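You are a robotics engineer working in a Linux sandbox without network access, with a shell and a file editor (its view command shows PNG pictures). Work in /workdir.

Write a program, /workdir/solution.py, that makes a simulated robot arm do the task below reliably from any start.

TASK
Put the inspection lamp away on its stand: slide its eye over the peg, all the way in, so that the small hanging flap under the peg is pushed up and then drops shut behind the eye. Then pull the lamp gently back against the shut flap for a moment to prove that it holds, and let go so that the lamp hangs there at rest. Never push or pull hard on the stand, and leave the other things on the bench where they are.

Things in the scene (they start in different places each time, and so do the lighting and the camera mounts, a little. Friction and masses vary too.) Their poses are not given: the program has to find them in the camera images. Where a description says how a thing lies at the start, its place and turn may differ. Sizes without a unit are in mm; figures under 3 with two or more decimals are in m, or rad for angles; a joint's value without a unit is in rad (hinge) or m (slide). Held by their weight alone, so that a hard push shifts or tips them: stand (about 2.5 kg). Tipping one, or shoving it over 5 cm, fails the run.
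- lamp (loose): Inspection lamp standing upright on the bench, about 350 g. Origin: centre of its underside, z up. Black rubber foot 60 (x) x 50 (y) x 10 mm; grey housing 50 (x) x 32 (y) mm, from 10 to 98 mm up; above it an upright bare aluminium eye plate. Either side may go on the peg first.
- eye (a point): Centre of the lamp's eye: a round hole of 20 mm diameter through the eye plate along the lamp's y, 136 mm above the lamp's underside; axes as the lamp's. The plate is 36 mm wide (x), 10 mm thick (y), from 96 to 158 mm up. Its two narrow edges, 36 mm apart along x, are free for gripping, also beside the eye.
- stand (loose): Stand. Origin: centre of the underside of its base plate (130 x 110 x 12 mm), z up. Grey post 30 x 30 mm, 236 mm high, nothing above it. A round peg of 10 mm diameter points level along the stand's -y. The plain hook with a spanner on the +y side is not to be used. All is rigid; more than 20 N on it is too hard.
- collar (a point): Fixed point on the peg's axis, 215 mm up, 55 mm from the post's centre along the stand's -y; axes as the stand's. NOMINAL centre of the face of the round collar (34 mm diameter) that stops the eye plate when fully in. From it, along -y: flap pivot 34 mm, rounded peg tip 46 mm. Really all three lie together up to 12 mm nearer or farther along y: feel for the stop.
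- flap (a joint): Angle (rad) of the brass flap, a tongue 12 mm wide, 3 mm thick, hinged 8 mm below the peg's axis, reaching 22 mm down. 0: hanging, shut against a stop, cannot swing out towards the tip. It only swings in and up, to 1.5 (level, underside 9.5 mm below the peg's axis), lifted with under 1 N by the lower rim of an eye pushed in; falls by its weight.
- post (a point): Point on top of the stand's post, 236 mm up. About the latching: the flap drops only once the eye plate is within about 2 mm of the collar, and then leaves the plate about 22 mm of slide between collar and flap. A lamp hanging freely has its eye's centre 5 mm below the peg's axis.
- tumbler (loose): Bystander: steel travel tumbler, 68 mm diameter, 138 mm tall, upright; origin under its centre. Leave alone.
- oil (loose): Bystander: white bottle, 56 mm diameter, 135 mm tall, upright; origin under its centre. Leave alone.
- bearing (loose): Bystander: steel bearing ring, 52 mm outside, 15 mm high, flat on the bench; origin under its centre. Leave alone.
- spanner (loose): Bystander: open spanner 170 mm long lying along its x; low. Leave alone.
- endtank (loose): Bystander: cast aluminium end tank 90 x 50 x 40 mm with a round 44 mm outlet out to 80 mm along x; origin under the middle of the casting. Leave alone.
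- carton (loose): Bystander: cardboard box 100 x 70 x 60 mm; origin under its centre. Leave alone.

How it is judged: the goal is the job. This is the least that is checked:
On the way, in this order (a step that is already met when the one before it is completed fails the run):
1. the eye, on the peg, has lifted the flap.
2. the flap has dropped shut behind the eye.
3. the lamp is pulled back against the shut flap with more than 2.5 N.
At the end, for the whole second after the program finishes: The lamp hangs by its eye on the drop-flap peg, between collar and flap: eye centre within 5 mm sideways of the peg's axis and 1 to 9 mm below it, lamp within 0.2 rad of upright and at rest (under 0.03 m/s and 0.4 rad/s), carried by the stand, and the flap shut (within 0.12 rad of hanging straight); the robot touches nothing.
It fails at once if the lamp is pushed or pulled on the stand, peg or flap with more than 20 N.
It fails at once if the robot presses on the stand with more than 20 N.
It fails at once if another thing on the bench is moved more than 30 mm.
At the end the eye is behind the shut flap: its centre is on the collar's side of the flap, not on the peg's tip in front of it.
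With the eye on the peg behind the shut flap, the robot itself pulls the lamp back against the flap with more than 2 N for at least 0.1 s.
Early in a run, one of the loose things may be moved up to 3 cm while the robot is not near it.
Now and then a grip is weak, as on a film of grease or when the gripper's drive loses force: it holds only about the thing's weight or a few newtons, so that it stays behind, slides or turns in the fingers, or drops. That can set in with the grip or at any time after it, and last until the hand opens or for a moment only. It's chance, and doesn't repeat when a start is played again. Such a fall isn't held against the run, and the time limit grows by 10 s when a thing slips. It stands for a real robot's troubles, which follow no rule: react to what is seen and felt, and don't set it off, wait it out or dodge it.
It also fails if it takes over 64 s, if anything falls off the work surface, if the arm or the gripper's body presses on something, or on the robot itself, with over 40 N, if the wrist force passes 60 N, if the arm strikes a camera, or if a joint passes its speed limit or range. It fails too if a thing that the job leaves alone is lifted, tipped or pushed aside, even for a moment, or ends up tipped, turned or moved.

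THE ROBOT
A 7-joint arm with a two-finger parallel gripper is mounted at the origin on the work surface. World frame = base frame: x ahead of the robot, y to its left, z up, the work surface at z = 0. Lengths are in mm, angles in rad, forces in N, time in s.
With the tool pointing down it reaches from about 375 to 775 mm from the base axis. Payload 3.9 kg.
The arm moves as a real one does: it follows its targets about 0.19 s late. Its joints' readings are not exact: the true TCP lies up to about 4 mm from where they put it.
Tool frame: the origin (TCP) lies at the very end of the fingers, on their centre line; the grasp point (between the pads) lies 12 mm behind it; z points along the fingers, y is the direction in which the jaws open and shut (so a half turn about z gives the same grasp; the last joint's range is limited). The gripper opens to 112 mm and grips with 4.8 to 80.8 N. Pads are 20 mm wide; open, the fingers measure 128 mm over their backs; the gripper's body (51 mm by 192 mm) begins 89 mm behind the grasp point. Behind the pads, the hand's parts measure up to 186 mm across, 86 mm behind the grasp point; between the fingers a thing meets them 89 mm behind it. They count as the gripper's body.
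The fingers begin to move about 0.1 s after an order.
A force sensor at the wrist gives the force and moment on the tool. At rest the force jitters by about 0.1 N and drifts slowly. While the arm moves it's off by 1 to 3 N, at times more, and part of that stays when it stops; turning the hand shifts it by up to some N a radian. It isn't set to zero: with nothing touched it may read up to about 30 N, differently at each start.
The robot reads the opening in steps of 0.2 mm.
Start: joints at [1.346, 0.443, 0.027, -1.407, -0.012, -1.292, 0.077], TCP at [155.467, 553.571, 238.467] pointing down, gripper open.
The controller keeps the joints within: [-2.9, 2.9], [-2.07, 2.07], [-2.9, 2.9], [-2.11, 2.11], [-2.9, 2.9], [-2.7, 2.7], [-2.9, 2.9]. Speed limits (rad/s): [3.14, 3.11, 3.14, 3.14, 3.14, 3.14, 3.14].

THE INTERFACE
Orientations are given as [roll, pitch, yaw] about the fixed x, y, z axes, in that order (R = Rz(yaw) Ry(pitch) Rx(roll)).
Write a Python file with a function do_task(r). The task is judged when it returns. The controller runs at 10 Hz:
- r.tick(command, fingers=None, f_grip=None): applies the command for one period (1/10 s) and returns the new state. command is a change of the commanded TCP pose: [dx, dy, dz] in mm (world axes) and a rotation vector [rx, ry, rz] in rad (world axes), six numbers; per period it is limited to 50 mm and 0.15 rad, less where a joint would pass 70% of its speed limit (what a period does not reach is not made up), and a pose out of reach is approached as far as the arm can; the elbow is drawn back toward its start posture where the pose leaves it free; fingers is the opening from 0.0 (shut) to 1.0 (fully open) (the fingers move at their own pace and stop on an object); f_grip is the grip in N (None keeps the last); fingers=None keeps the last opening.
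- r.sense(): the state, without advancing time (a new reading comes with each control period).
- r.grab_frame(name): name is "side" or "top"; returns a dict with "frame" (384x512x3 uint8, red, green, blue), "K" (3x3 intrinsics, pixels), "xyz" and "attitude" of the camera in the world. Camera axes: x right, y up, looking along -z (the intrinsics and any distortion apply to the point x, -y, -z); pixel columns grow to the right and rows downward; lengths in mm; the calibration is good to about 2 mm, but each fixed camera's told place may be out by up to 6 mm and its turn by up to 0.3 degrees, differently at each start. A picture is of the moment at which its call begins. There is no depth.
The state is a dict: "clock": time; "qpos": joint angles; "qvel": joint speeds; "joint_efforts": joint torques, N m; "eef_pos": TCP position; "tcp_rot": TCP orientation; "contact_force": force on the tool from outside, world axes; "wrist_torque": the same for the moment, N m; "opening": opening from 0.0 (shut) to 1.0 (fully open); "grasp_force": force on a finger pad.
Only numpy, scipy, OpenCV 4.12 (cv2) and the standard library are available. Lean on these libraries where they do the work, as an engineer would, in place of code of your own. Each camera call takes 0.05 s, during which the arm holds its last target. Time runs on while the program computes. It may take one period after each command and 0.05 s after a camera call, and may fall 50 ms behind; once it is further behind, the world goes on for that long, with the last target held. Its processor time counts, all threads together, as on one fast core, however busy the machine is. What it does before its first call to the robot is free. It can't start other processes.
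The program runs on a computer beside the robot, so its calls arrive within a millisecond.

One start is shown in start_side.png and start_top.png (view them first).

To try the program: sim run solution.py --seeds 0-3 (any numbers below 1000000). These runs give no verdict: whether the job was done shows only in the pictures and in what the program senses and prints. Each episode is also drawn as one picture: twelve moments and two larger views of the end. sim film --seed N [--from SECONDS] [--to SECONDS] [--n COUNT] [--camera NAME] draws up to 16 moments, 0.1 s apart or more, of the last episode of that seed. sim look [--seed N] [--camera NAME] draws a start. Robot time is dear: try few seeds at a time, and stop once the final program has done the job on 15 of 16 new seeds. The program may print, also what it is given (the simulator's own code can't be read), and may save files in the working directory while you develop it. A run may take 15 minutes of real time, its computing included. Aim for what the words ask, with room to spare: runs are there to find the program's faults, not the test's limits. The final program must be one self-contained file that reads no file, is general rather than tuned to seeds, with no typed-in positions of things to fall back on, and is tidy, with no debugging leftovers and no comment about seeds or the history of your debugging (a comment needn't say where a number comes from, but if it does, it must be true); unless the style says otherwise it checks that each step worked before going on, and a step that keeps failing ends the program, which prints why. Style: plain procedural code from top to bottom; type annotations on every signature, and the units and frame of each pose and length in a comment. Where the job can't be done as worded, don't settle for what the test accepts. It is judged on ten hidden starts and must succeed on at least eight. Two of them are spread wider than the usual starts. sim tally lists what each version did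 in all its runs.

View /workdir/start_side.png

View /workdir/start_top.png

```bash
cd /workdir; ls -la; sim --help; sim run --help; sim look --help; sim film --help; nproc; python3 -c "import cv2,scipy,numpy;print(cv2.__version__,scipy.__version__,numpy.__version__)"; python3 -c "import matplotlib"
```

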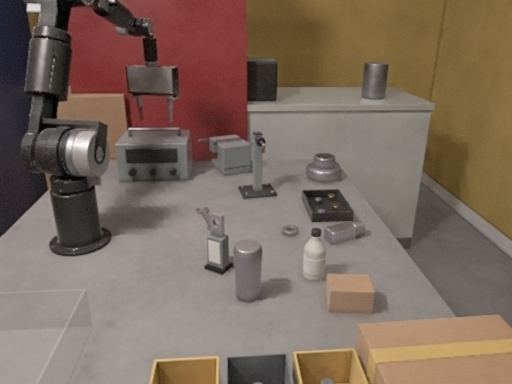

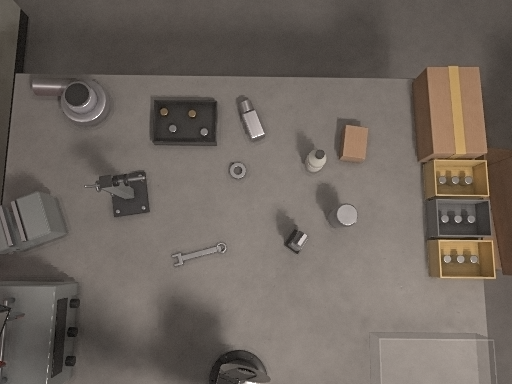

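```text
total 488
drwxr-xr-x  3 agent agent   4096 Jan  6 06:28 .
drwxr-xr-x 23 root  root    4096 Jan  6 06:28 ..
drwxr-xr-x  2 agent agent   4096 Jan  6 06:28 pics
-rw-r--r--  1 agent agent 241999 Jan  1  1970 start_side.png
-rw-r--r--  1 agent agent 238354 Jan  1  1970 start_top.png
usage: sim [-h] {run,look,film,tally} ...

positional arguments:
  {run,look,film,tally}

options:
  -h, --help            show this help message and exit
usage: sim run [-h] [--seeds SEEDS] [--film] program

positional arguments:
  program

options:
  -h, --help     show this help message and exit
  --seeds SEEDS
  --film
usage: sim look [-h] [--seed SEED] [--camera CAMERA]

options:
  -h, --help       show this help message and exit
  --seed SEED
  --camera CAMERA
usage: sim film [-h] [--seed SEED] [--from START] [--to STOP] [--n N]
                [--camera CAMERA]

options:
  -h, --help       show this help message and exit
  --seed SEED
  --from START
  --to STOP
  --n N
  --camera CAMERA
4
4.12.0 1.16.1 2.3.5
Traceback (most recent call last):
  File "<string>", line 1, in <module>
    import matplotlib
ModuleNotFoundError: No module named 'matplotlib'
```

```bash
cd /workdir; for s in 0 1; do sim look --seed $s; done; sim look --seed 0 --camera top; sim look --seed 0 --camera foo; ls -la pics; sim tally
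```

```text
picture: /workdir/pics/look_1.png
picture: /workdir/pics/look_2.png
picture: /workdir/pics/look_3.png
total 744
drwxr-xr-x 2 agent agent   4096 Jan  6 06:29 .
drwxr-xr-x 3 agent agent   4096 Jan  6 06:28 ..
-rw-r--r-- 1 agent agent 253966 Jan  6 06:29 look_1.png
-rw-r--r-- 1 agent agent 247789 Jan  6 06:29 look_2.png
-rw-r--r-- 1 agent agent 244545 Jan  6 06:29 look_3.png
no runs yet
refused: cameras: side, top
```

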